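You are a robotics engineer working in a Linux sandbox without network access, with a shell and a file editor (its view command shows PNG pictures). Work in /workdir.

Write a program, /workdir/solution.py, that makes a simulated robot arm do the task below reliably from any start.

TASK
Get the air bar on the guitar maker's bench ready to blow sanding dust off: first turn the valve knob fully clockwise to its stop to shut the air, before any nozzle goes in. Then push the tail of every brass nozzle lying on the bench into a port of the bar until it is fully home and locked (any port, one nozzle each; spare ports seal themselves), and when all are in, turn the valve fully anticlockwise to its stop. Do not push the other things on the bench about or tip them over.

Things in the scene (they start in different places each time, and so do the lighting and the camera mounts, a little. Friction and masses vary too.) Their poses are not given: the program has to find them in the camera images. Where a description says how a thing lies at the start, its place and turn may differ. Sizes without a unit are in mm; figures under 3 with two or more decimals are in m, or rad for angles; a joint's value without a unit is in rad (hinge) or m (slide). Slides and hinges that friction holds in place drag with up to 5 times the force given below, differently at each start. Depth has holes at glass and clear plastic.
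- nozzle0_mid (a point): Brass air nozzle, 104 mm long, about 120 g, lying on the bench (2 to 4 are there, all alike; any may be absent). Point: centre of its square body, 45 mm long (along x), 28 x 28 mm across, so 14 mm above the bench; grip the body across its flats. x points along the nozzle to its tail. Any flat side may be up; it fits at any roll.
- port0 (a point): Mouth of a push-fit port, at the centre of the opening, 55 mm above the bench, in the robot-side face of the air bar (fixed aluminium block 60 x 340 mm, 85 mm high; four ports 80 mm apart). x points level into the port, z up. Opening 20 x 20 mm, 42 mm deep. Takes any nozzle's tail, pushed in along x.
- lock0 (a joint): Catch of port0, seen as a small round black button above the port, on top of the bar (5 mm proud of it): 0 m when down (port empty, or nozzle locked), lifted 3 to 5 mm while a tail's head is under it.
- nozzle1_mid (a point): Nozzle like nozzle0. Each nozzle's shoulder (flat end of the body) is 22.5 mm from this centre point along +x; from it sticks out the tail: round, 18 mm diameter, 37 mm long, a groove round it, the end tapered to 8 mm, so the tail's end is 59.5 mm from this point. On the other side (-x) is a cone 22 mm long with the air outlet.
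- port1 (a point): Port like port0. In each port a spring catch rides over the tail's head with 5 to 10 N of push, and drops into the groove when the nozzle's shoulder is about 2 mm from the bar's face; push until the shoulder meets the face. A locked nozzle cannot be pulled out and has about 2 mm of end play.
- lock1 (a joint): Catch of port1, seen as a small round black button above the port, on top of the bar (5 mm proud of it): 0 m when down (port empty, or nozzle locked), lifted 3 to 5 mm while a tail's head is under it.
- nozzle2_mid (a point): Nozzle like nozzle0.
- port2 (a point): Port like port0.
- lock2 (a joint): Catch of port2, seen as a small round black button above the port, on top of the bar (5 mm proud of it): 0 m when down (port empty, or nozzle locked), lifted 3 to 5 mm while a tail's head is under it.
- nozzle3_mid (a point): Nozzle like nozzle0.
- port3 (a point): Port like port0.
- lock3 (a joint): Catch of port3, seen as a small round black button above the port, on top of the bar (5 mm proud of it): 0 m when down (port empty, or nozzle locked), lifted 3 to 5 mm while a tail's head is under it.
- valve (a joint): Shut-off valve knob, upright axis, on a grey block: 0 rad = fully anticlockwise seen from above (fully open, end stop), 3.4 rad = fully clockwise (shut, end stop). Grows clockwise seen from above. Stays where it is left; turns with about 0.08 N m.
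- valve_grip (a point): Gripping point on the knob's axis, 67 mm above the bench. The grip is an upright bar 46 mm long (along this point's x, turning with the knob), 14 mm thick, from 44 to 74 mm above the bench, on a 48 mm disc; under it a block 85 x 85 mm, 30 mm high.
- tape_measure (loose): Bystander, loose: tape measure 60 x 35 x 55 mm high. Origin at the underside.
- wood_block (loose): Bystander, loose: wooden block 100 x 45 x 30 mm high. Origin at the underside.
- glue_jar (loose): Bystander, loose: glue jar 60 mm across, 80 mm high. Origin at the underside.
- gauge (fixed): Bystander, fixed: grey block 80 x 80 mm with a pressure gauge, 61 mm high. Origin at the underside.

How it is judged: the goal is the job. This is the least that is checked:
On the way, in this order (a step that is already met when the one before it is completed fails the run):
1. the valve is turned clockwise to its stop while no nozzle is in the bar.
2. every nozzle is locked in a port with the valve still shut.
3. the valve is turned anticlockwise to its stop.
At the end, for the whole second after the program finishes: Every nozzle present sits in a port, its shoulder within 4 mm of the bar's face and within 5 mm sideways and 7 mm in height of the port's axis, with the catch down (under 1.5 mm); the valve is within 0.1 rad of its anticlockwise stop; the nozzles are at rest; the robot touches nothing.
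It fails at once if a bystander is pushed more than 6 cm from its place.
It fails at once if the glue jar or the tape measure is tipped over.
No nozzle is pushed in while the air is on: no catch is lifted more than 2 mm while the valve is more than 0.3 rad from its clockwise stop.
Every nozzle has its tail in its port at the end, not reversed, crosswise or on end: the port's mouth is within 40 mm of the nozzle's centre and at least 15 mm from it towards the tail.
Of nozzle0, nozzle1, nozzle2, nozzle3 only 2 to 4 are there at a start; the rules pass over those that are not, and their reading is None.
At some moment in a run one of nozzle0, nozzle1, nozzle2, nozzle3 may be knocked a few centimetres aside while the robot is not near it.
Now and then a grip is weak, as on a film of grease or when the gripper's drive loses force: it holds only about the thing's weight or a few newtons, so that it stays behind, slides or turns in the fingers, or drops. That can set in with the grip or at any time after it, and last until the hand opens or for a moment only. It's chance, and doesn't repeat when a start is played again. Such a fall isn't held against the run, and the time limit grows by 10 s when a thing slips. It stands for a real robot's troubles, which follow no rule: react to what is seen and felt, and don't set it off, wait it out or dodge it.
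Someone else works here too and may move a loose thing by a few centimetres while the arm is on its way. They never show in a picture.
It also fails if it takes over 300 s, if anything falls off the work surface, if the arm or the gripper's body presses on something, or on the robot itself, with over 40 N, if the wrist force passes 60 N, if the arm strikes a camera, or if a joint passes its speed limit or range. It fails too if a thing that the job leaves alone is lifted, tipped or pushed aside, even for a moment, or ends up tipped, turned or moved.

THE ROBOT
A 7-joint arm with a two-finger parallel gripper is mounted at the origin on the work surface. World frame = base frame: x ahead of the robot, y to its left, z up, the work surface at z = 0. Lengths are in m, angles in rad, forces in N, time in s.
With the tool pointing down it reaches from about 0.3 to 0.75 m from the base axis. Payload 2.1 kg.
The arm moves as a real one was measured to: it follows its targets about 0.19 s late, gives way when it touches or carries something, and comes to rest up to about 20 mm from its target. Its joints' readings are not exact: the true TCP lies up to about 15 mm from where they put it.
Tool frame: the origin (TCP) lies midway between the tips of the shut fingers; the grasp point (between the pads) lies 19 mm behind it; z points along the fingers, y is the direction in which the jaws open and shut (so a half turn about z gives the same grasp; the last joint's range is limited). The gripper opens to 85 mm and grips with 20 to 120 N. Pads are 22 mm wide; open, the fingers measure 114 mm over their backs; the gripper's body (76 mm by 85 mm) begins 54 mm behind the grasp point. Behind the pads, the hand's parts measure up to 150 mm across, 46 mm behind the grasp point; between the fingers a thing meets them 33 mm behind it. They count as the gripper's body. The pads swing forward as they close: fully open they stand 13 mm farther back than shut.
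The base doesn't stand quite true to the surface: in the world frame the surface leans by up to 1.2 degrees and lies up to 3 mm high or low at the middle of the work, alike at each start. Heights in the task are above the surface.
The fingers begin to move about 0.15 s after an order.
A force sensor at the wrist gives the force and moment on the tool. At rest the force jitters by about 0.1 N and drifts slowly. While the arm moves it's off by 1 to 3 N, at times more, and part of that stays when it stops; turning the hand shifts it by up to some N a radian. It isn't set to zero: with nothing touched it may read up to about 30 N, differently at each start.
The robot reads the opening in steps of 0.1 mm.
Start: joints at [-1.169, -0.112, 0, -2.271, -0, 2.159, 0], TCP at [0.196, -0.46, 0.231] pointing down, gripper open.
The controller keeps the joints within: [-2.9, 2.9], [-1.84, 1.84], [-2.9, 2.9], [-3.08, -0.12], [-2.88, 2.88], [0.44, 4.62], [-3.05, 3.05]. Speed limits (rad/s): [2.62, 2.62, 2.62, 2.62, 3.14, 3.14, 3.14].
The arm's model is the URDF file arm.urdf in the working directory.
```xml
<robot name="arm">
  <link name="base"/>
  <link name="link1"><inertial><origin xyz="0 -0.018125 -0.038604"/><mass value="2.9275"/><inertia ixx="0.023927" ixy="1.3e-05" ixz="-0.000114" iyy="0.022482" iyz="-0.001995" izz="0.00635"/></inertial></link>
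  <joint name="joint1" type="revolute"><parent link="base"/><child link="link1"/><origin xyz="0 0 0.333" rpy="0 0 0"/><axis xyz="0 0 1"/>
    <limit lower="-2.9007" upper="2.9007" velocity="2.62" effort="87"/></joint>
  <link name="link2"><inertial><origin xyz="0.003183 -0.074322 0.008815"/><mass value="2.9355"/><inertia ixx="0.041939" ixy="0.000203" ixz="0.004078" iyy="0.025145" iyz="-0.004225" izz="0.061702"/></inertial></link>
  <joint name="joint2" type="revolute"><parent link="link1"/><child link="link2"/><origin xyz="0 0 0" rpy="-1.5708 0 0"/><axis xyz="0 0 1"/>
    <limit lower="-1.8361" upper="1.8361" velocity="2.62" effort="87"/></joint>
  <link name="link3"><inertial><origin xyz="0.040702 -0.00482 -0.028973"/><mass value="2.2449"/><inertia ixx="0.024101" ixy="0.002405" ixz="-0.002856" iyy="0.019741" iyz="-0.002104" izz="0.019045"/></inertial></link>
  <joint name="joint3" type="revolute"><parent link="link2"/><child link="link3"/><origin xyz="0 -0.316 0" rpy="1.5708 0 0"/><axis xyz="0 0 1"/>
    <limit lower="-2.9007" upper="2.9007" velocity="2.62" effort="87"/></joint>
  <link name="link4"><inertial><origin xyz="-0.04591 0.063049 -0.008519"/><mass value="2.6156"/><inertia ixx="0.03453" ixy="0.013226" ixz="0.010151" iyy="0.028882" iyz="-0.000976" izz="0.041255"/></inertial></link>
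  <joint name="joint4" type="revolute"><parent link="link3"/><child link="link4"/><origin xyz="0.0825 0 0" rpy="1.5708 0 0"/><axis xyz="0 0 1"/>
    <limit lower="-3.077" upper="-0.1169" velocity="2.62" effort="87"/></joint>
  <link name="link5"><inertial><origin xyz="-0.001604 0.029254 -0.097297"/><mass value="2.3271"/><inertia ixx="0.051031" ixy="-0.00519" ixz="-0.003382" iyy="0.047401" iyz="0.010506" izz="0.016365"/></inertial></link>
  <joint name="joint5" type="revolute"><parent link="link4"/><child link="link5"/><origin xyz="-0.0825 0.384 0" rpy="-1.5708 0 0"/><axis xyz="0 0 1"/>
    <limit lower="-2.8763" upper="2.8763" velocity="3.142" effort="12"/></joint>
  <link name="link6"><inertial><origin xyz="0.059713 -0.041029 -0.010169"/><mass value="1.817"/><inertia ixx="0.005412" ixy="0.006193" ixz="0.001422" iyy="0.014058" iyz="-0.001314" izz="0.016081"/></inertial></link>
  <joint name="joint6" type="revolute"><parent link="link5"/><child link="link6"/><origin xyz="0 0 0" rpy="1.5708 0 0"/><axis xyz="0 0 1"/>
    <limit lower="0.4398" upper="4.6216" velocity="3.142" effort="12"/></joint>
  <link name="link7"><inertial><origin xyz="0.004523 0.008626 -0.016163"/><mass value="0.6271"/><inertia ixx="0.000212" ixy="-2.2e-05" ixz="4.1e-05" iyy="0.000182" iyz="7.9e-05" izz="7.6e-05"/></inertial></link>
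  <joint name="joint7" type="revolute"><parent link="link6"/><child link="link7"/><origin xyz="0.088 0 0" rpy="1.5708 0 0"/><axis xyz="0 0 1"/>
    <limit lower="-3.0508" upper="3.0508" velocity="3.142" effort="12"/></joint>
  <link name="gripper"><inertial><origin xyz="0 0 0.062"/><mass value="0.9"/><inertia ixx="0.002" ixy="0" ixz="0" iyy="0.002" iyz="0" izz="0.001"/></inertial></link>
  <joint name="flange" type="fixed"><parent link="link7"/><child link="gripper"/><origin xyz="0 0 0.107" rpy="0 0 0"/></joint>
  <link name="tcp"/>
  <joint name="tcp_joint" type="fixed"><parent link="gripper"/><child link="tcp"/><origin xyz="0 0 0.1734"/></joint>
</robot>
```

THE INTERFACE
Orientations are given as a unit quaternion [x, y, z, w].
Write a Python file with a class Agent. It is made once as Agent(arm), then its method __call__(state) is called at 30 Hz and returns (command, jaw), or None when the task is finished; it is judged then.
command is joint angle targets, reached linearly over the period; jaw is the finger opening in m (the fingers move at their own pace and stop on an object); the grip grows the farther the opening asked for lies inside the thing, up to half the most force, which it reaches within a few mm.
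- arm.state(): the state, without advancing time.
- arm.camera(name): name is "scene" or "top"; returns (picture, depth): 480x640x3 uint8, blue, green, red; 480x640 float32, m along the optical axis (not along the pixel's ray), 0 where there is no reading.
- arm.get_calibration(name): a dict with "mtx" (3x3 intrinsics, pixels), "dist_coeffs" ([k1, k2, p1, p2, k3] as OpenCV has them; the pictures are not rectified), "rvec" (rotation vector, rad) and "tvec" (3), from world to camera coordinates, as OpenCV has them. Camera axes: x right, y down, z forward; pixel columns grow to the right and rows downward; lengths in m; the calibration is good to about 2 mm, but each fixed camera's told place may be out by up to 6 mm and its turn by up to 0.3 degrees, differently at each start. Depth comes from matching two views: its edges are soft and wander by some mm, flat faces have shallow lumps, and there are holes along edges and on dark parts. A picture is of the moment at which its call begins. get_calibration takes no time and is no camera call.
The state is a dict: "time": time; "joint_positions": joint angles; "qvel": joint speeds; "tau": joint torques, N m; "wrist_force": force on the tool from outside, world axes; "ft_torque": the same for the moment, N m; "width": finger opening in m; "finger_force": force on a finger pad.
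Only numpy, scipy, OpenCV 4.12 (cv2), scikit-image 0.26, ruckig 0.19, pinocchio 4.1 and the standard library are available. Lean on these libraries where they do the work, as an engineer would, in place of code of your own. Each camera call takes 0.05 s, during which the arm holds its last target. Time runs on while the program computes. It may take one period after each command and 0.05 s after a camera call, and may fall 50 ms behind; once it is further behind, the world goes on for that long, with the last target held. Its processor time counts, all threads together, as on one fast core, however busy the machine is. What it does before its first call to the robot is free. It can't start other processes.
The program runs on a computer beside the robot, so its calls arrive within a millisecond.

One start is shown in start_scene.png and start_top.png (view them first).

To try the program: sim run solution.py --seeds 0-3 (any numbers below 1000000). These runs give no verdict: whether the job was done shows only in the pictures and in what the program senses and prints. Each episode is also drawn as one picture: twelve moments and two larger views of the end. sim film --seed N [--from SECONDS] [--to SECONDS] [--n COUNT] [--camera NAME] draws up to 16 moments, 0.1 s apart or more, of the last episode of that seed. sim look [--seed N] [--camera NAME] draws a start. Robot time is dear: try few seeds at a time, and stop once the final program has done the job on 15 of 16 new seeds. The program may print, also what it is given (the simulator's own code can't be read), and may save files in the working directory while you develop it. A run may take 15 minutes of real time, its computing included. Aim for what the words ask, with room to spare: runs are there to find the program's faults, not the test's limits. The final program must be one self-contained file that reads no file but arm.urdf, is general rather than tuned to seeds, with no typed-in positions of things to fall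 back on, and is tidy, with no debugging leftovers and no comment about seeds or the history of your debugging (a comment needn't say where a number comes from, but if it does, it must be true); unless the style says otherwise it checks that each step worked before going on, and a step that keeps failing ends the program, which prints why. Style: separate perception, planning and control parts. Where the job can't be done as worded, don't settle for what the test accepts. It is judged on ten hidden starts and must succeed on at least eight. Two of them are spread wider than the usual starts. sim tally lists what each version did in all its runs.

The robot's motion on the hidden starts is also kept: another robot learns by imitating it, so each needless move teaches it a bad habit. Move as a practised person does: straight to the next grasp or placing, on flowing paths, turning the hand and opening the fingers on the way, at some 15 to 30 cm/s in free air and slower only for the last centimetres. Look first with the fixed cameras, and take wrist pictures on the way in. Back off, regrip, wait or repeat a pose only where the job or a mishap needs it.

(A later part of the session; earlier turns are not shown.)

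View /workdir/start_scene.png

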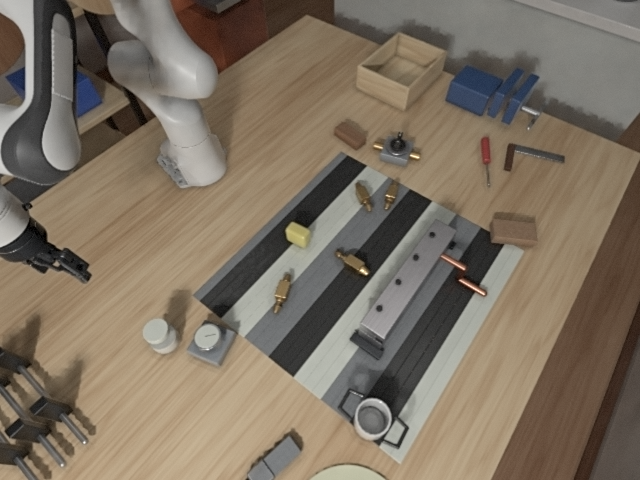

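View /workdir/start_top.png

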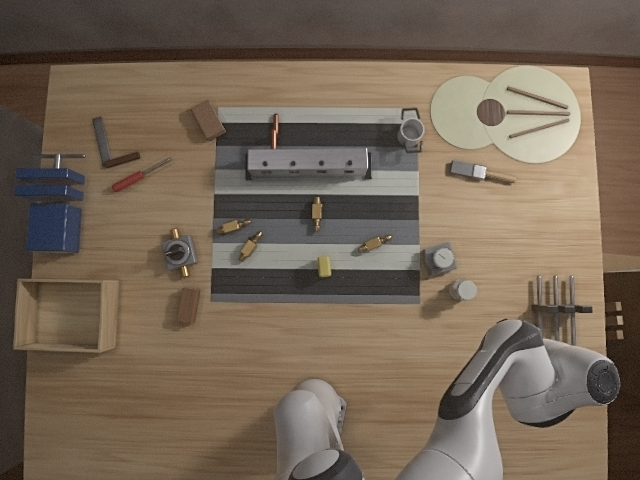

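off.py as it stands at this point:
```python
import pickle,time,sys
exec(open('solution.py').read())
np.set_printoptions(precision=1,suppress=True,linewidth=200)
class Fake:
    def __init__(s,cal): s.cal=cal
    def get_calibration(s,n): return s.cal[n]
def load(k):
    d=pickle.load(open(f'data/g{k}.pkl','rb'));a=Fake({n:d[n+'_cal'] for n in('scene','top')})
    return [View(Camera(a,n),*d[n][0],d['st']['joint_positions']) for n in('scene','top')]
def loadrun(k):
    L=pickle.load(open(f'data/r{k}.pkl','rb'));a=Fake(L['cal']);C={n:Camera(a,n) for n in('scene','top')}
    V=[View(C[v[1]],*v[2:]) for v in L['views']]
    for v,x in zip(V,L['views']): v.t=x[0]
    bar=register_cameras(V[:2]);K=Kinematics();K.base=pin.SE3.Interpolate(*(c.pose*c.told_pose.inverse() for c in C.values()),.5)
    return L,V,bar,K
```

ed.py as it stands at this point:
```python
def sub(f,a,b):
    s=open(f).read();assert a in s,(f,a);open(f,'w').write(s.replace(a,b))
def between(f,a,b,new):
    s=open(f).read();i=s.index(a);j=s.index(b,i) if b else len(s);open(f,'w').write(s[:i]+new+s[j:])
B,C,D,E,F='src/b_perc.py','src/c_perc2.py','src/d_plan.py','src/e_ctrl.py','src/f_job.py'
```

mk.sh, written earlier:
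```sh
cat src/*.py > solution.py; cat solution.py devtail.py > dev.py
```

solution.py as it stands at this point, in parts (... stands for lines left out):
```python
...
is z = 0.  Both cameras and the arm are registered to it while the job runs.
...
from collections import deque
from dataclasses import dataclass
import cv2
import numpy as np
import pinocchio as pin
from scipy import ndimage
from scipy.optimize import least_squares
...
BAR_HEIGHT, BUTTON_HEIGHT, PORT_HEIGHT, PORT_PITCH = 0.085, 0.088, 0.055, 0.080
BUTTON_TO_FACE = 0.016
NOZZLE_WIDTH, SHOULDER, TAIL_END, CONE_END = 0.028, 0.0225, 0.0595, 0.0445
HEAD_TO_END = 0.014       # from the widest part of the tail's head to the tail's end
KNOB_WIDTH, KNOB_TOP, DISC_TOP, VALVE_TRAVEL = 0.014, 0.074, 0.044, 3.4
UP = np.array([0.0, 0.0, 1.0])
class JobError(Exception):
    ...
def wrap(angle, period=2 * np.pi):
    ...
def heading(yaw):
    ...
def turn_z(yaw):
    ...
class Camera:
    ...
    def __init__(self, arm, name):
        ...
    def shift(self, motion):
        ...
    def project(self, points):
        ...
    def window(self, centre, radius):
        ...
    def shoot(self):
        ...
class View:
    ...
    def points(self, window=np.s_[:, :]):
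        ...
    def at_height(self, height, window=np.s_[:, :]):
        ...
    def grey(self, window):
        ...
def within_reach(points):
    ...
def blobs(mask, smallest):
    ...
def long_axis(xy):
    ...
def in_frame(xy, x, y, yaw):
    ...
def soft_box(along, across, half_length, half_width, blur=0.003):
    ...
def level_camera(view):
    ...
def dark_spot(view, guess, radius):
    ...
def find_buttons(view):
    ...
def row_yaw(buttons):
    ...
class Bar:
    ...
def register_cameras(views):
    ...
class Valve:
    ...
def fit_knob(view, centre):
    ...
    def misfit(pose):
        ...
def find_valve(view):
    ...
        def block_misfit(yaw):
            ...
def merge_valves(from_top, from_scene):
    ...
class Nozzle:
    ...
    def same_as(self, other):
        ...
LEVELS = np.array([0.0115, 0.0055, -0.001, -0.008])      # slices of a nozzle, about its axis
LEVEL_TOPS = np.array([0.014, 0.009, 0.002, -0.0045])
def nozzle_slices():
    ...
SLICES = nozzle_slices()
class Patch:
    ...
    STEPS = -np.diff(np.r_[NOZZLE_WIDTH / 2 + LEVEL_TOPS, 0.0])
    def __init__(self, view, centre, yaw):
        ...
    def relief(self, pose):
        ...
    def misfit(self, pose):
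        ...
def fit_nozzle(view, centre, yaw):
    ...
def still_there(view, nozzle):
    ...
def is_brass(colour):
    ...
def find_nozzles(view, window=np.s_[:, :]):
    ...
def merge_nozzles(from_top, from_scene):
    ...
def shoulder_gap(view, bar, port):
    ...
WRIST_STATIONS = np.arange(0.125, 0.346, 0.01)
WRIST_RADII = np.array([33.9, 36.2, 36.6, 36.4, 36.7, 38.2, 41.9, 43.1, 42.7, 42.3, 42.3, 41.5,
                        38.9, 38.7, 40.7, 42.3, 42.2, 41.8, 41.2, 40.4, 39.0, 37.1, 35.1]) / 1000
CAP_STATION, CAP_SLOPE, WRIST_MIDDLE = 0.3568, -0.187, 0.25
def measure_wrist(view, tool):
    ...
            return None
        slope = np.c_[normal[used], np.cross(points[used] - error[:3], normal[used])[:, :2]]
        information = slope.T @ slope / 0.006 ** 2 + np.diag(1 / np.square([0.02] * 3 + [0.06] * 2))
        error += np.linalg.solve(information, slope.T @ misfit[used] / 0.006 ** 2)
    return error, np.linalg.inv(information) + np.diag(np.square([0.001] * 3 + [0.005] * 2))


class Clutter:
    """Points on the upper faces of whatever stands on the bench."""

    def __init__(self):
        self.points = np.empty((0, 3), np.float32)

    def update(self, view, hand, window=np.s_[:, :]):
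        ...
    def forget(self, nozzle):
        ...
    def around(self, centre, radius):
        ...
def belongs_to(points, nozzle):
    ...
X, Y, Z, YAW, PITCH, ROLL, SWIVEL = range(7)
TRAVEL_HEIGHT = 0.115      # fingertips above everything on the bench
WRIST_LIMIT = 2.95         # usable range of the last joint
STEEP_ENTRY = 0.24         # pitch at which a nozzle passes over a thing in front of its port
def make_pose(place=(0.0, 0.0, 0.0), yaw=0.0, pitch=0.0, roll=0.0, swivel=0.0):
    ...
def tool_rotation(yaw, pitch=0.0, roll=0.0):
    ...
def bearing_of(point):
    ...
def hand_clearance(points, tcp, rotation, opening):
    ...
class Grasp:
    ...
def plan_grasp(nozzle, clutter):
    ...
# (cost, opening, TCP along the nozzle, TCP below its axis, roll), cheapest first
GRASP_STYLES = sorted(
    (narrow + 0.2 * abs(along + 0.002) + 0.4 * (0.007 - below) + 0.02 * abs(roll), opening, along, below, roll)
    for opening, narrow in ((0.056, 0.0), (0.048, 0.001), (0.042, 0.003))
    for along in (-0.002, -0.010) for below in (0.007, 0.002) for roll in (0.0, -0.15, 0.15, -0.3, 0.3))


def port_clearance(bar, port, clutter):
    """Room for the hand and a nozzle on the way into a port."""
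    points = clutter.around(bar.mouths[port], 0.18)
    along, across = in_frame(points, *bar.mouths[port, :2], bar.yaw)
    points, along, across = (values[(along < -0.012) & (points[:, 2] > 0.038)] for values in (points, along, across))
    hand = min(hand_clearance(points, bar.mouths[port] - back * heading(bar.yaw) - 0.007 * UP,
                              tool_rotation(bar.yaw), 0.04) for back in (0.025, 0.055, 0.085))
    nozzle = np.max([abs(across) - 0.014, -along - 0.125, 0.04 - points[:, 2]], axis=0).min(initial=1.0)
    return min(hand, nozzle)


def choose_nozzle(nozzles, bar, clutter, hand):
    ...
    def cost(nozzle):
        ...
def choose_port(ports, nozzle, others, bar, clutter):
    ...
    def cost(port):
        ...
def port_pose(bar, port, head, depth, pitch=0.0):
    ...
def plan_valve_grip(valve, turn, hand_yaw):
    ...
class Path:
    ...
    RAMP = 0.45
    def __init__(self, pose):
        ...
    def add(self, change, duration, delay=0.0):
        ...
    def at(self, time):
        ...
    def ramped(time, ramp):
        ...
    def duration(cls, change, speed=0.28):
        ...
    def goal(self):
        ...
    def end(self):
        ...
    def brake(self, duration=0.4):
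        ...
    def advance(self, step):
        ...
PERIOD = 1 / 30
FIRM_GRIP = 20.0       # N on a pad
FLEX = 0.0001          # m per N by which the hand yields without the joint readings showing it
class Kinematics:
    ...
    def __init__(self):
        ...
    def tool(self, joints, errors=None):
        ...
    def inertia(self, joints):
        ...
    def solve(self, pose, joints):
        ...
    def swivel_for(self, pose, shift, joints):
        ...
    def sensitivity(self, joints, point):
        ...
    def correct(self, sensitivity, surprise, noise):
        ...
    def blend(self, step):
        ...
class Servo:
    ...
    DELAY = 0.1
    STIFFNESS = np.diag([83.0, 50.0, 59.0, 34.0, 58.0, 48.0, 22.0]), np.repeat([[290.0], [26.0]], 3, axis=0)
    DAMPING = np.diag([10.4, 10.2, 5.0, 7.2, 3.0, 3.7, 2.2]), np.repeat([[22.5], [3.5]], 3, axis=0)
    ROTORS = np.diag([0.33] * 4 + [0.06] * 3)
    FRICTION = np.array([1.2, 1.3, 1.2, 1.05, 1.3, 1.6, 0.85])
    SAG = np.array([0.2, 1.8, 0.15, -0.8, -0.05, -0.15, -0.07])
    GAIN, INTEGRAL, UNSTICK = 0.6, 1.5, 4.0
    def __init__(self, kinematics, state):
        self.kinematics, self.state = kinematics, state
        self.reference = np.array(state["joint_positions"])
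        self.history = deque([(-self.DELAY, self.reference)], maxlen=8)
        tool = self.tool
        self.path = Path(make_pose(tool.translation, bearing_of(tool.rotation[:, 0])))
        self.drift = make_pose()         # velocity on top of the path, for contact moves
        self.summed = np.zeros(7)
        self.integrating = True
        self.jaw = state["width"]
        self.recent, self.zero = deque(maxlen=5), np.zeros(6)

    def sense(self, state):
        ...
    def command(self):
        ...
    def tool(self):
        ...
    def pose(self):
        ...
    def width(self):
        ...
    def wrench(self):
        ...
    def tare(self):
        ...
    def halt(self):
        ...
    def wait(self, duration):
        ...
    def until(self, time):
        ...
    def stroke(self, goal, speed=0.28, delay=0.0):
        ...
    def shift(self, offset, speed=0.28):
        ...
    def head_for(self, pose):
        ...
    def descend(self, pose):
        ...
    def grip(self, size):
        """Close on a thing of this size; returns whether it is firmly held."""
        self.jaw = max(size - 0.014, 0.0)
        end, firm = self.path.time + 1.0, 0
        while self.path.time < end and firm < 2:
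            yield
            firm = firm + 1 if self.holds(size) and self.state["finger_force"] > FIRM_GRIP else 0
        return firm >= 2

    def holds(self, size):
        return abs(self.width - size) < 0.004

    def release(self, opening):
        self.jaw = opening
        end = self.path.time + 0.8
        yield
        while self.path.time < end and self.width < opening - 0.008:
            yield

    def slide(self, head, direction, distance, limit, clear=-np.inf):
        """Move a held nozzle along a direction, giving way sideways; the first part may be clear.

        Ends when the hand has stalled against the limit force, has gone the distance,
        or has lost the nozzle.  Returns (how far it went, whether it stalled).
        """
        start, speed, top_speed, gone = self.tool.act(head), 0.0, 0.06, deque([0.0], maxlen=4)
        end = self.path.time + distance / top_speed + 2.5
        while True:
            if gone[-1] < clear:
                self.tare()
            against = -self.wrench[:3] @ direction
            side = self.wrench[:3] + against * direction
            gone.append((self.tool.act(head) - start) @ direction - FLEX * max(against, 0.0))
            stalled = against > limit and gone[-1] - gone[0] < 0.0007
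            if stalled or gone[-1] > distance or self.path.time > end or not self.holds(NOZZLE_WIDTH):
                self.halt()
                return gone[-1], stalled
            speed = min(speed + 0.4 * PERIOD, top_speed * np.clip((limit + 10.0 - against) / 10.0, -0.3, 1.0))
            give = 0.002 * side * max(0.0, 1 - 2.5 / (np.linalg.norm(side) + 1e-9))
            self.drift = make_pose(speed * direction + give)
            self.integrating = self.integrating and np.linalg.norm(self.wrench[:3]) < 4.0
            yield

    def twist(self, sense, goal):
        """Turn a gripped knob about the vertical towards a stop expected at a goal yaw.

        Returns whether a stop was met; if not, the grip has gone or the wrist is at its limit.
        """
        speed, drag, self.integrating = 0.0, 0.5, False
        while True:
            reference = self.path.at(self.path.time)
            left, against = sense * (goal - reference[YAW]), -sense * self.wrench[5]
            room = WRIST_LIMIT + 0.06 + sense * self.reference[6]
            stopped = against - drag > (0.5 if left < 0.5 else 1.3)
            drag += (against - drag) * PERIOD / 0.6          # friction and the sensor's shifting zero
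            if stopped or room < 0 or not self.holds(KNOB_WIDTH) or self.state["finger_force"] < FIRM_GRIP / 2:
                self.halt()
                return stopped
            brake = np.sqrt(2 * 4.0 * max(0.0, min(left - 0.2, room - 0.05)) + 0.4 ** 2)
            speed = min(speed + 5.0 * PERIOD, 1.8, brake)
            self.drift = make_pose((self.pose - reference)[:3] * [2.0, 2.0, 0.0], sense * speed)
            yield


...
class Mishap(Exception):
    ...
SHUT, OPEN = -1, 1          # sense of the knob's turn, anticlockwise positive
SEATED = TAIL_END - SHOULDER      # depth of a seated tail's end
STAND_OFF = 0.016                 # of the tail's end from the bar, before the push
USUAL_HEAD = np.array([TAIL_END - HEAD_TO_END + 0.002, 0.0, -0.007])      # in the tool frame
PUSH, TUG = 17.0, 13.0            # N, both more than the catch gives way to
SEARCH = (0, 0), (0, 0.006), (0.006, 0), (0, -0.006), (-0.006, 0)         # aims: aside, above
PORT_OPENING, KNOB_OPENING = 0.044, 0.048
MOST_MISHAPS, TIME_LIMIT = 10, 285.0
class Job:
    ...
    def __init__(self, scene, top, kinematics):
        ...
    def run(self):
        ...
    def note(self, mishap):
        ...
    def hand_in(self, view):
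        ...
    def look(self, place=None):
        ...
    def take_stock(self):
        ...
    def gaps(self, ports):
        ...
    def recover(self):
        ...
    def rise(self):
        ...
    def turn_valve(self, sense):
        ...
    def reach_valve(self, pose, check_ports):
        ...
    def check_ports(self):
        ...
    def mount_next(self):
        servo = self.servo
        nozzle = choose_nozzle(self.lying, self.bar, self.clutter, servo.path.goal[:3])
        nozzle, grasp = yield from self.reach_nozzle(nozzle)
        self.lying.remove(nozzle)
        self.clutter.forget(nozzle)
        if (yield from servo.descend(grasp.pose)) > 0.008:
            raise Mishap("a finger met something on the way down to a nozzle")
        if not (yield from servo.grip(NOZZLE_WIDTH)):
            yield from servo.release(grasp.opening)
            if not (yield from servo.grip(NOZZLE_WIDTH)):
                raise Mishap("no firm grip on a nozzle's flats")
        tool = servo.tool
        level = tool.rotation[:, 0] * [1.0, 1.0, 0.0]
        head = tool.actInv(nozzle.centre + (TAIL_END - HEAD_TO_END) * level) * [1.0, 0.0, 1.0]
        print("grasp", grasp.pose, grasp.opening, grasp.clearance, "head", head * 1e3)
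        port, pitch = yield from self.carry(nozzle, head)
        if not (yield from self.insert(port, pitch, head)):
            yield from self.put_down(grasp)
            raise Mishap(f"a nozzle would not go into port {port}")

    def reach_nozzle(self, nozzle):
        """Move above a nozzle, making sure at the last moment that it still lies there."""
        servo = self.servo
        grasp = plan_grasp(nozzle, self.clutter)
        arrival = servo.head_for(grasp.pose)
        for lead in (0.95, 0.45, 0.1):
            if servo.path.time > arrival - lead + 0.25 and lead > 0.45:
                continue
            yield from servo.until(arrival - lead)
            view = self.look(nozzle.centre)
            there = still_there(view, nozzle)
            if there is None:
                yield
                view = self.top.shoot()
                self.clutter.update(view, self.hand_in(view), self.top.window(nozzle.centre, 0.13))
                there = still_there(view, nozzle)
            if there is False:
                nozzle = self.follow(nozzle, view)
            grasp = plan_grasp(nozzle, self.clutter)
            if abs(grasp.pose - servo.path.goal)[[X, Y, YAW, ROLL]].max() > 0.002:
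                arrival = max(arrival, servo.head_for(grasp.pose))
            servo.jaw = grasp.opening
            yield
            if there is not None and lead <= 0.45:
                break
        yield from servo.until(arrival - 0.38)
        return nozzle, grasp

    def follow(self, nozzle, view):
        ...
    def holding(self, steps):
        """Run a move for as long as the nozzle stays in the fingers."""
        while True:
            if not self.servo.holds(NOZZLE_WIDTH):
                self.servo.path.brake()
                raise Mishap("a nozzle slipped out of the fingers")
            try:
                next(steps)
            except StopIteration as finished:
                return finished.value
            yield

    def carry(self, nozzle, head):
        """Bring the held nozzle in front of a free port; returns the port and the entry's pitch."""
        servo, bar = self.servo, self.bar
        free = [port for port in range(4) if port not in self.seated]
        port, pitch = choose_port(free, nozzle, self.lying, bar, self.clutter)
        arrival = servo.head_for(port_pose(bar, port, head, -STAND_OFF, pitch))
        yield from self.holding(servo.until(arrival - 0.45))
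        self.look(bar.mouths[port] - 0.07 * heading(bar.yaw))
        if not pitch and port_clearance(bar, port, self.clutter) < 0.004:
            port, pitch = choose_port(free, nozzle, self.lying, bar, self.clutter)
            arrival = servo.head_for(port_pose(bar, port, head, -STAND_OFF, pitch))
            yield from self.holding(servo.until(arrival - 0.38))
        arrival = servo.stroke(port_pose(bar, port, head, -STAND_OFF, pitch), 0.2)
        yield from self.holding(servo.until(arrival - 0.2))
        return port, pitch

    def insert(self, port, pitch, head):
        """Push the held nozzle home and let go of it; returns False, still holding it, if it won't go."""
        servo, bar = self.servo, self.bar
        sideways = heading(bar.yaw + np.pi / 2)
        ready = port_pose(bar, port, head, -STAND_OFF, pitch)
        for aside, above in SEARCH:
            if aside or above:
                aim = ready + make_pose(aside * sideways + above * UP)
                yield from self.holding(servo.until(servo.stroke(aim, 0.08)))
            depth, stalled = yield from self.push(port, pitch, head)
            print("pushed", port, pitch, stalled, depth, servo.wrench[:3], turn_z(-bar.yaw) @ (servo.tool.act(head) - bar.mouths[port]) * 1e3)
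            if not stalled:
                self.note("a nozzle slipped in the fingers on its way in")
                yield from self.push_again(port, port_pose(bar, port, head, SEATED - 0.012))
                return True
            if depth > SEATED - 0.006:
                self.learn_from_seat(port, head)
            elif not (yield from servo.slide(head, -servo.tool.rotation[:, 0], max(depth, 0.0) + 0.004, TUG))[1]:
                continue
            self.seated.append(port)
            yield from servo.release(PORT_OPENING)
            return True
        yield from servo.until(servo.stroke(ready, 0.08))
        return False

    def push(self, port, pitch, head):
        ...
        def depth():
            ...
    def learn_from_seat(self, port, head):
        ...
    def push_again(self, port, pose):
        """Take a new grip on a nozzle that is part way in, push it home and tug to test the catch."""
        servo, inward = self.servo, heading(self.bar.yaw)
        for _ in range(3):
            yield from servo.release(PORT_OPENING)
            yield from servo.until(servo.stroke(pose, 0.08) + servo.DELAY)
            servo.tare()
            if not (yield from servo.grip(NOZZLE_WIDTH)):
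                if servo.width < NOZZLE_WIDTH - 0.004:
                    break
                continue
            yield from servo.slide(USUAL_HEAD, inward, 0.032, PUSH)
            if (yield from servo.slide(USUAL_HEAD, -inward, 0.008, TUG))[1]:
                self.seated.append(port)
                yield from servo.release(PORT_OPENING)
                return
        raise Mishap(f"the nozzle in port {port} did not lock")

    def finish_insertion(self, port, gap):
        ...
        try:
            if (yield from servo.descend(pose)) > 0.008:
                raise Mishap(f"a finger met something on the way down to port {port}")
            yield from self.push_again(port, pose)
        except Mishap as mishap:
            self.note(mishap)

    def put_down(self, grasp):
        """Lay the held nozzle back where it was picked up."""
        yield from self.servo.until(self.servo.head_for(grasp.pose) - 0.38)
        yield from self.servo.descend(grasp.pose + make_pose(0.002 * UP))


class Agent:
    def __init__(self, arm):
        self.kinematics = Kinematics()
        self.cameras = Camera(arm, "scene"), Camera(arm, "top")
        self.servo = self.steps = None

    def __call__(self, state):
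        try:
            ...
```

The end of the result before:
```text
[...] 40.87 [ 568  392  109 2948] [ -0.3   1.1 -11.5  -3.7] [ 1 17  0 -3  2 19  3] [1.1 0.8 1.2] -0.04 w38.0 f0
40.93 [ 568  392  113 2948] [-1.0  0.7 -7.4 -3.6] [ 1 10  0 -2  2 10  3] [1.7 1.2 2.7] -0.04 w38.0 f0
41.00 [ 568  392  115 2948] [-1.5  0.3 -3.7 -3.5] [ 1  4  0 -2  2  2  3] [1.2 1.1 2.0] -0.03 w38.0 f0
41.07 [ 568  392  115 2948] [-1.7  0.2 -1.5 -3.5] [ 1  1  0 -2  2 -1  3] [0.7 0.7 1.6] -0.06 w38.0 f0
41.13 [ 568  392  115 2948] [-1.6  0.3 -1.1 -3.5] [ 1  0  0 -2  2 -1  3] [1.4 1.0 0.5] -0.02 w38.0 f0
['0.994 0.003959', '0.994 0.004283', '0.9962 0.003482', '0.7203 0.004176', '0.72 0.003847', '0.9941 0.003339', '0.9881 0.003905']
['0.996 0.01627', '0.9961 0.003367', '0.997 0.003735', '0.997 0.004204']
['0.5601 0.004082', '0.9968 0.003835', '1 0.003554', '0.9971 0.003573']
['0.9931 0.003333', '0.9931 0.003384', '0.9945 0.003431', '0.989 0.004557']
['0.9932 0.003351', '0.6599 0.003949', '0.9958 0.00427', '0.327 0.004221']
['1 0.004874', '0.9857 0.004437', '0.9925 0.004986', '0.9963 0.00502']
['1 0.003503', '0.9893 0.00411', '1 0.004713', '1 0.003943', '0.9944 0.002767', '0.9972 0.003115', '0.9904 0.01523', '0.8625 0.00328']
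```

```bash
cd /workdir; cat > t7.py <<'E'
from off import *
import re
ims=[]
for k in range(4,15):
    L,V,bar,K=loadrun(k);T=np.array([t['st']['time'] for t in L['ticks']]);tk=lambda t:L['ticks'][abs(T-t).argmin()]
    for m in L['msgs']:
        w=m.split();t=float(w[0])
        if w[1]=='grasp':
            h=np.array(re.findall(r'-?\d+\.?\d*',m.split('[')[-1]),float)/1e3;v=[v for v in V if v.t>t][0];tool=K.tool(v.joints,tk(v.t+.4)['ap'])[0];c=tool.act(h)
            win=v.camera.window(c,.035);P=v.points(win);l=(P-c)@tool.rotation;ray=(c-v.camera.origin);ray/=np.linalg.norm(ray)
            near=(np.linalg.norm(l,axis=-1)<.03)&(l[...,0]>-.012);u=v.camera.project(c)[0].round().astype(int);d=v.depth[u[1]-2:u[1]+3,u[0]-2:u[0]+3]-(c-v.camera.origin)@v.camera.pose.rotation[:,2]
            print(k,t,near.sum(),np.median(l[near],0)*1e3,'%.0f'%(np.median(d)*1e3),(d<-.5).sum())
            A=np.array([[5,0,96-5*u[0]],[0,5,96-5*u[1]]],float);z=cv2.applyColorMap(np.clip(np.nan_to_num(v.points()[...,2])/.2*255,0,255).astype('u1'),cv2.COLORMAP_TURBO)
            o=[cv2.warpAffine(a,A,(192,192),flags=0) for a in (v.colour,z)];cv2.circle(o[0],(96,96),2,(0,0,255),-1);ims.append(np.hstack(o))
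ims+=[ims[0]*0]*(-len(ims)%5)
cv2.imwrite('v.png',np.vstack([np.hstack(ims[i:i+5]) for i in range(0,len(ims),5)]))
E
python3 t7.py 2>&1 | grep -v Warn
```

View /workdir/v.png

```text
4 10.36 16 [-6.4 -5.2  5.3] 10 8
4 19.44 26 [-1.1 -2.9  1.7] -1 4
5 8.77 31 [-0.5  1.2 -1.1] -5 4
5 15.02 36 [-3.3 -2.3  2.7] 1 1
5 21.85 30 [ 0.8 -3.8  5.3] 8 1
6 8.58 42 [ 0.3 -4.6  0. ] -3 6
6 14.88 38 [-2.3 -1.6  0.2] -1 0
6 22.08 31 [ 3.2 -1.1 -0.8] -1 7
7 10.4 41 [1.8 0.4 5.4] -2 6
7 16.15 30 [1.6 0.2 0.1] -4 6
7 22.82 20 [-3.7  4.9 -0.6] 3 7
7 30.47 42 [-1.4  7.2 -1. ] -8 10
8 10.37 32 [ 0.8  0.3 -2.1] -5 1
8 16.18 41 [ 2.  -0.7  0.8] -5 4
8 22.85 21 [-0.4  4.   0. ] -5 7
8 30.43 39 [ 1.2 -3.  -3.6] -2 2
9 9.75 38 [0.6 0.3 1.3] -4 0
9 15.57 46 [ 3.  -1.4 -1.9] -6 2
10 9.22 48 [ 2.8 -4.3  1.9] 1 4
10 15.81 53 [-0.1 -0.4 -1.1] -7 0
11 10.64 41 [-2.6 -1.3 -2.2] -3 0
11 17.59 48 [-0.3  0.1 -2.8] -5 0
12 8.72 47 [ 3.3 -5.7  1.2] 1 6
12 15.76 27 [ 2.3 -4.2  5.3] 5 3
12 22.12 48 [ 2.5 -1.8  0.6] -5 1
13 9.54 33 [ 3.3 -4.3  6.6] 5 4
13 17.46 40 [-1.4 -5.6  2.1] 0 1
14 10.87 32 [-2.6 -1.4 -1.3] -3 4
14 17.45 34 [ 3.1 -2.8  2.8] -3 5
14 23.43 63 [ 2.2 -1.8  0. ] -4 0
14 29.98 39 [-0.7  0.2 -1.6] -3 1
```

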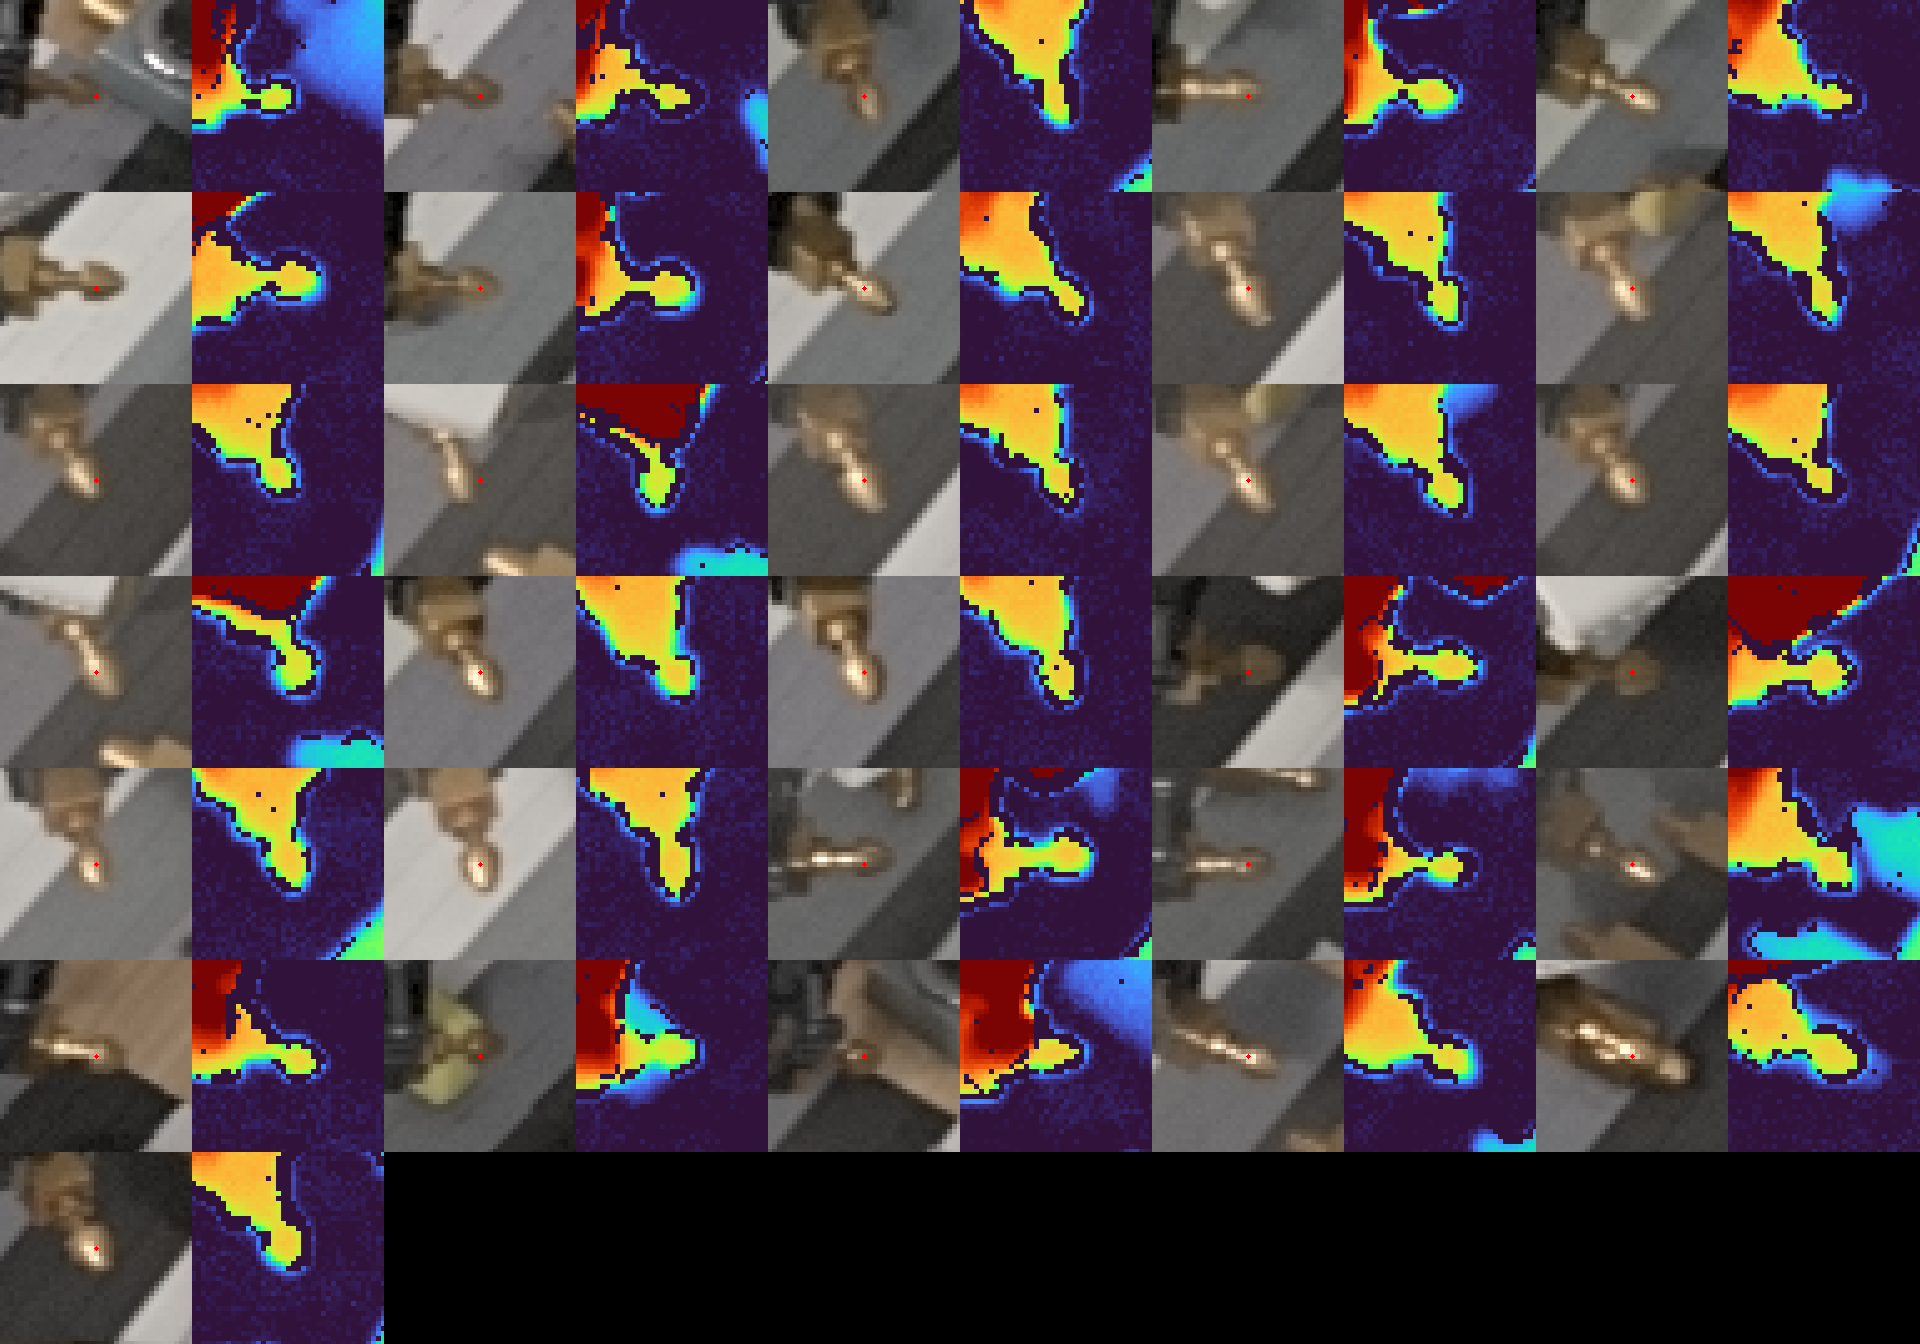

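```bash
cd /workdir; python3 - <<'X'
from ed import *
sub(C,"class Clutter:",'''def head_astray(view, tool, head):
    """Whether the head of a held nozzle's tail is plainly not where it was at the grasp."""
    place = tool.act(head)
    points = view.points(view.camera.window(place, 0.03))
    local = (points - place) @ tool.rotation
    near = (np.linalg.norm(local, axis=-1) < 0.025) & (local[..., 0] > -0.012)
    if near.sum() >= 6:
        return bool(abs(np.median(local[near][:, 2])) > 0.012)
    return not (view.points(view.camera.window(place, 0.012))[..., 2] > place[2] + 0.03).any()


class Clutter:''')
sub(D,"def port_clearance",'''def head_in_hand(nozzle, tool, roll, width):
    """Where the jaws have put the head of a nozzle's tail, in the tool frame.

    They slide the nozzle to their middle, and leaning jaws roll it up on to an edge.
    """
    forward, sideways = (tool.rotation[:, :2] * [[1.0], [1.0], [0.0]]).T
    lift = max(0.0, NOZZLE_WIDTH * (np.cos(roll) + abs(np.sin(roll))) - max(width + 0.001, NOZZLE_WIDTH)) / 2
    head = tool.actInv(nozzle.centre + (TAIL_END - HEAD_TO_END) * forward + lift * UP)
    sideways = sideways @ tool.rotation
    return head - sideways * head[Y] / sideways[Y]


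def port_clearance''')
between(E,"    def grip(","    def release",'''    def grip(self, size, slack=0.0):
        """Close on a thing of this size, or a little more; returns whether it is firmly held."""
        self.jaw = max(size - 0.014, 0.0)
        self.held_widths = size - 0.004, size + 0.004 + slack
        end, firm = self.path.time + 1.0, 0
        while self.path.time < end and firm < 2:
            yield
            firm = firm + 1 if self.holds and self.state["finger_force"] > FIRM_GRIP else 0
        return firm >= 2

    @property
    def holds(self):
        return self.held_widths[0] < self.width < self.held_widths[1]

''')
sub(E,'        self.jaw = state["width"]\n','        self.jaw, self.held_widths = state["width"], (0.0, 0.0)\n')
sub(E,"self.holds(NOZZLE_WIDTH)","self.holds");sub(E,"self.holds(KNOB_WIDTH)","self.holds");sub(F,"servo.holds(NOZZLE_WIDTH)","servo.holds")
between(F,"        if not (yield from servo.grip(NOZZLE_WIDTH)):\n            yield from servo.release(grasp","    def reach_nozzle",'''        slack = NOZZLE_WIDTH * abs(grasp.pose[ROLL])
        if not (yield from servo.grip(NOZZLE_WIDTH, slack)):
            on_flats = servo.holds
            yield from servo.release(grasp.opening)
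            if not (on_flats and (yield from servo.grip(NOZZLE_WIDTH, slack))):
                raise Mishap("no firm grip on a nozzle's flats")
        head = head_in_hand(nozzle, servo.tool, grasp.pose[ROLL], servo.width)
        print("grasp", grasp.pose, grasp.opening, grasp.clearance, servo.width, "head", head * 1e3)
        try:
            port, pitch = yield from self.carry(nozzle, head)
            yield from self.insert(port, pitch, head)
        except Mishap:
            if servo.holds and servo.jaw < NOZZLE_WIDTH:
                yield from self.put_down(grasp)
            raise

''')
sub(F,"        self.look(bar.mouths[port] - 0.07 * heading(bar.yaw))\n","        self.check_grip(self.look(bar.mouths[port] - 0.07 * heading(bar.yaw)), head)\n")
sub(F,"    def carry(",'''    def check_grip(self, view, head):
        if head_astray(view, self.kinematics.tool(view.joints)[0], head):
            raise Mishap("a nozzle has shifted in the fingers")

    def carry(''')
sub(F,"and let go of it; returns False, still holding it, if it won't go.","and let go of it, trying round about the port if it won't go in.")
sub(F,"servo.stroke(aim, 0.08)))\n","servo.stroke(aim, 0.08)))\n                self.check_grip(self.look(), head)\n")
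sub(F,"SEATED - 0.012))\n                return True\n","SEATED - 0.012))\n                return\n")
sub(F,"""            return True
        yield from servo.until(servo.stroke(ready, 0.08))
        return False
""","""            return
        yield from servo.until(servo.stroke(ready, 0.08))
        raise Mishap(f"a nozzle would not go into port {port}")
""")
between(F,"    def put_down","class Agent",'''    def put_down(self, grasp):
        """Lay the held nozzle back where it was picked up."""
        servo = self.servo
        yield from servo.until(servo.head_for(grasp.pose) - 0.38)
        yield from servo.descend(grasp.pose + make_pose(0.002 * UP))
        yield from servo.release(grasp.opening)


''')
sub(F,"""            if not self.servo.holds:
                self.servo.path.brake()
""","""            if not self.servo.holds:
                self.servo.path.brake()
""")
sub(F,"""                if servo.width < NOZZLE_WIDTH - 0.004:
                    break
                continue
""","""                if servo.holds:
                    continue
                break
""")
sub(F,"""        raise Mishap(f"the nozzle in port {port} did not lock")""","""        yield from servo.release(PORT_OPENING)
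        raise Mishap(f"the nozzle in port {port} did not lock")""")
X
sh mk.sh; cat > inj.py <<'E'

_B=Agent
class Agent(_B):
    n=0;was=False;t0=None;done=False;wj=None
    def __call__(s,st):
        r=super().__call__(st)
        if r is None: return r
        v=s.servo;closed=r[1]<.02 and st['finger_force']>20
        if closed and not s.was and s.t0 is None: s.n+=1;s.tg=st['time']
        if closed: s.was=True
        if r[1]>.03: s.was=False
        f=PLAN.get(s.n);jaw=r[1];t=st['time']
        if f and s.t0 is None and s.was:
            when,how,dur=f
            go={'lift':t-s.tg>.35,'mid':t-s.tg>1.1,'port':t-s.tg>1.2 and v.pose[2]<.06,'push':v.drift[0]>.03 and v.wrench[0]<-3,'turn':t-s.tg>.6}[when]
            if go: s.t0=t;s.w0=st['width'];print('INJECT',f)
        if s.t0 is not None:
            when,how,dur=f
            if t-s.t0>dur or r[1]>.03: s.t0=None;PLAN.pop(s.n)
            else:
                jaw=how if how>.02 or when!='turn' else st['width']
                if int((t-s.t0)*30)%6==0: print('   inj',st['width'],st['finger_force'],v.wrench[:3])
        return r[0],jaw
E
(cat dev.py inj.py; echo "PLAN={1:('turn',.03,.4),3:('mid',.04,.3),4:('port',.04,.3),5:('push',.0279,3),8:('lift',.04,.2)}") > dev2.py; sim run dev2.py --seeds 42-43 | grep -v " wrist \| still "
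```

```text
seed 42: stopped at 59.59 s: the program stopped with an error, or used up its computing time (59.59 s, 1.21 s of it while the program computed)
  peaks (forces smoothed over 0.04 s; joint_speed as a share of its limit): {'wrist_N': 23.25, 'joint_speed': 0.73}; upsets: ['nozzle1 knocked at 36.6 s']
  printed:
    Traceback (most recent call last):
      File "/workdir/dev2.py", line 1383, in __call__
        r=super().__call__(st)
      File "/workdir/dev2.py", line 1374, in __call__
        k=len([f for f in os.listdir('data') if f[0]=='r']);pickle.dump(_L,open(f'data/r{k}.pkl','wb'));builtins.print('log',k,s.kinematics.estimate*1e3)
                                                            ~~~~~~~~~~~^^^^^^^^^^^^^^^^^^^^^^^^^^^^^^^^
    OSError: [Errno 27] File too large
    3.47 INJECT ('turn', 0.03, 0.4)
    3.47    inj 0.01277 60.54 [-0.399 -0.148  1.489]
    3.50    inj 0.01277 60.52 [-0.9   -0.468  0.444]
    3.63 valve [ 0.496 -0.418  0.052 -1.397  0.     0.     0.   ] 0 False 1.463 -0.8189 0.01425
    3.80 The knob is not surely at its stop; taking a new grip.
    5.63 valve [ 0.496 -0.418  0.052 -2.216  0.     0.     0.   ] 0 True 0.6437 -0.6386 0.01277
    10.47 grasp [ 0.558 -0.182  0.007  2.636  0.     0.     0.   ] 0.056 0.0262 0.02668 head [48.688  0.    -4.795]
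    11.53 INJECT ('mid', 0.04, 0.3)
    11.53    inj 0.02668 62.66 [-0.583  0.304 -1.628]
    11.73 Mishap: a nozzle slipped out of the fingers.
    12.23 gap top 2 -0.04488
    12.23 gap top 3 -0.04438
    12.23 gap scene 0 -0.04639
    16.96 grasp [0.469 0.17  0.007 1.954 0.    0.    0.   ] 0.056 0.08707 0.02679 head [47.033  0.    -6.494]
    19.04 INJECT ('port', 0.04, 0.3)
    19.04    inj 0.02679 61.85 [-0.051  0.353 -0.516]
    19.07    inj 0.02679 61.85 [-0.127 -0.709  0.518]
    19.24 pushed 3 0 False -0.01265 [-0.222 -0.631  1.3  ] [-26.619  -0.154  -0.145]
    19.24 Mishap: a nozzle slipped in the fingers on its way in.
    21.64 Mishap: the nozzle in port 3 did not lock.
    24.25 grasp [0.573 0.05  0.007 0.057 0.    0.    0.   ] 0.056 0.03888 0.02668 head [46.409  0.    -5.814]
    25.83 INJECT ('push', 0.0279, 3)
    25.83    inj 0.02668 63.48 [-5.109  0.391  6.229]
    26.50 pushed 3 0 False 0.04608 [-10.021  -0.785   2.581] [33.081 -0.361 -3.724]
    26.50 Mishap: a nozzle slipped in the fingers on its way in.
    31.63 grasp [ 0.538 -0.185  0.007  1.48   0.     0.     0.   ] 0.056 0.03264 0.02668 head [46.891  0.    -5.084]
    34.82 pushed 0 0 True 0.03681 [-18.998   1.34    8.417] [24.696  0.755 -1.543]
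    38.48 grasp [ 0.478 -0.238  0.007 -3.333  0.     0.     0.   ] 0.056 1 0.02668 head [48.625  0.    -5.381]
    38.82 INJECT ('lift', 0.04, 0.2)
    38.82    inj 0.02668 62.42 [-0.375  0.239 -2.582]
    38.85    inj 0.02668 62.41 [ 0.223  0.747 -2.088]
    39.02 Mishap: a nozzle slipped out of the fingers.
    41.11 grasp [ 0.486 -0.229  0.007 -3.387  0.     0.     0.   ] 0.056 1 0.02668 head [47.783  0.    -5.801]
    45.36 pushed 1 0 True 0.03853 [-17.755   0.516   7.539] [26.3    1.375 -1.982]
    48.81 grasp [0.456 0.292 0.007 0.126 0.    0.    0.   ] 0.056 0.02334 0.0269 head [47.226  0.    -5.807]
    52.46 pushed 2 0 True 0.0344 [-18.19   -1.57    6.541] [22.229 -1.571 -2.685]
    54.48 gap top 3 -0.000417
    54.48 gap top 0 -0.001836
    54.48 gap top 1 -0.001291
    54.48 gap top 2 -0.003726
    58.46 valve [ 0.496 -0.418  0.052 -2.855  0.     0.     0.   ] 0 True 3.4 3.427 0.01277
    59.59 Done: all nozzles are locked in and the air is on.
seed 43: ran (44.96 s, 0.92 s of it while the program computed)
  peaks (forces smoothed over 0.04 s; joint_speed as a share of its limit): {'wrist_N': 23.37, 'joint_speed': 0.63}; upsets: ['nozzle3 knocked at 37.0 s']
  printed:
    3.23 INJECT ('turn', 0.03, 0.4)
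    3.23    inj 0.01288 57.92 [ 5.194 -3.03  -3.229]
    3.26    inj 0.01288 57.9 [ 5.383 -2.49  -3.33 ]
    3.39 valve [ 0.41  -0.355  0.052 -1.42   0.     0.     0.   ] 0 False 1.98 -0.814 0.01436
    3.56 The knob is not surely at its stop; taking a new grip.
    5.76 valve [ 0.41  -0.355  0.052 -2.234  0.     0.     0.   ] 0 True 1.166 -1.189 0.01288
    9.53 grasp [ 0.543 -0.147  0.007  0.041  0.     0.     0.   ] 0.056 0.0567 0.02668 head [46.141  0.    -5.015]
    10.61 INJECT ('mid', 0.04, 0.3)
    10.61    inj 0.02668 61.84 [ 0.007  0.287 -0.25 ]
    10.81 pushed 1 0 False -0.01306 [-0.308  0.433  1.154] [-27.036   0.98   -1.988]
    10.81 Mishap: a nozzle slipped in the fingers on its way in.
    13.21 Mishap: the nozzle in port 1 did not lock.
    15.82 grasp [ 0.562 -0.126  0.007  0.116  0.     0.     0.   ] 0.056 0.03759 0.02679 head [45.971  0.    -5.464]
    17.01 INJECT ('port', 0.04, 0.3)
    17.01    inj 0.02679 61.83 [ 0.44  -0.464  0.303]
    17.21 pushed 1 0 False 0.008162 [ 1.171 -0.04   2.141] [-5.838  0.563  1.671]
    17.21 Mishap: a nozzle slipped in the fingers on its way in.
    19.31 Mishap: the nozzle in port 1 did not lock.
    20.18 gap scene 0 -0.04684
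    24.94 grasp [ 0.572 -0.114  0.007  0.114  0.     0.     0.   ] 0.056 0.02742 0.02679 head [47.002  0.    -5.562]
    26.62 INJECT ('push', 0.0279, 3)
    26.62    inj 0.02679 62.7 [-6.068 -2.834  6.578]
    26.66    inj 0.02679 62.75 [-6.921 -1.605  6.193]
    26.86    inj 0.02793 4.452 [-7.323 -1.303  2.409]
    27.06    inj 0.02793 7.334 [-9.384 -3.084  3.401]
    27.23    inj 0.02793 6.378 [-12.751  -0.739   3.377]
    27.26    inj 0.02793 6.638 [-13.025   0.034   4.33 ]
    27.39 pushed 1 0 False 0.04665 [-13.666  -2.01    3.76 ] [34.035 -0.231 -4.286]
    27.39 Mishap: a nozzle slipped in the fingers on its way in.
    32.16 grasp [ 0.451 -0.058  0.007  0.903  0.     0.     0.   ] 0.056 0.03483 0.02679 head [46.471  0.    -5.807]
    35.01 pushed 2 0 True 0.03726 [-18.322  -2.075   8.783] [25.103 -0.737 -1.243]
    37.36 gap top 1 0.002273
    37.36 gap top 2 0.0001784
    38.91 INJECT ('lift', 0.04, 0.2)
    38.91    inj 0.01288 60.85 [ 0.892 -2.547 -0.108]
    39.08 valve [ 0.41  -0.355  0.052 -3.423  0.     0.     0.   ] 0 False 3.4 0.3935 0.01436
    39.21 The knob is not surely at its stop; taking a new grip.
    42.48 valve [ 0.41  -0.355  0.052 -3.029  0.     0.     0.   ] 0 True 3.007 3.043 0.01288
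    43.61 Done: all nozzles are locked in and the air is on.
    log 15 [  1.185   5.562   7.644  -0.74   30.828 -15.354  -1.528  -0.792   2.796   3.605]
seed 42 drawn, picture: /workdir/pics/film_55_42.png
seed 43 drawn, picture: /workdir/pics/film_55_43.png
2 run
```

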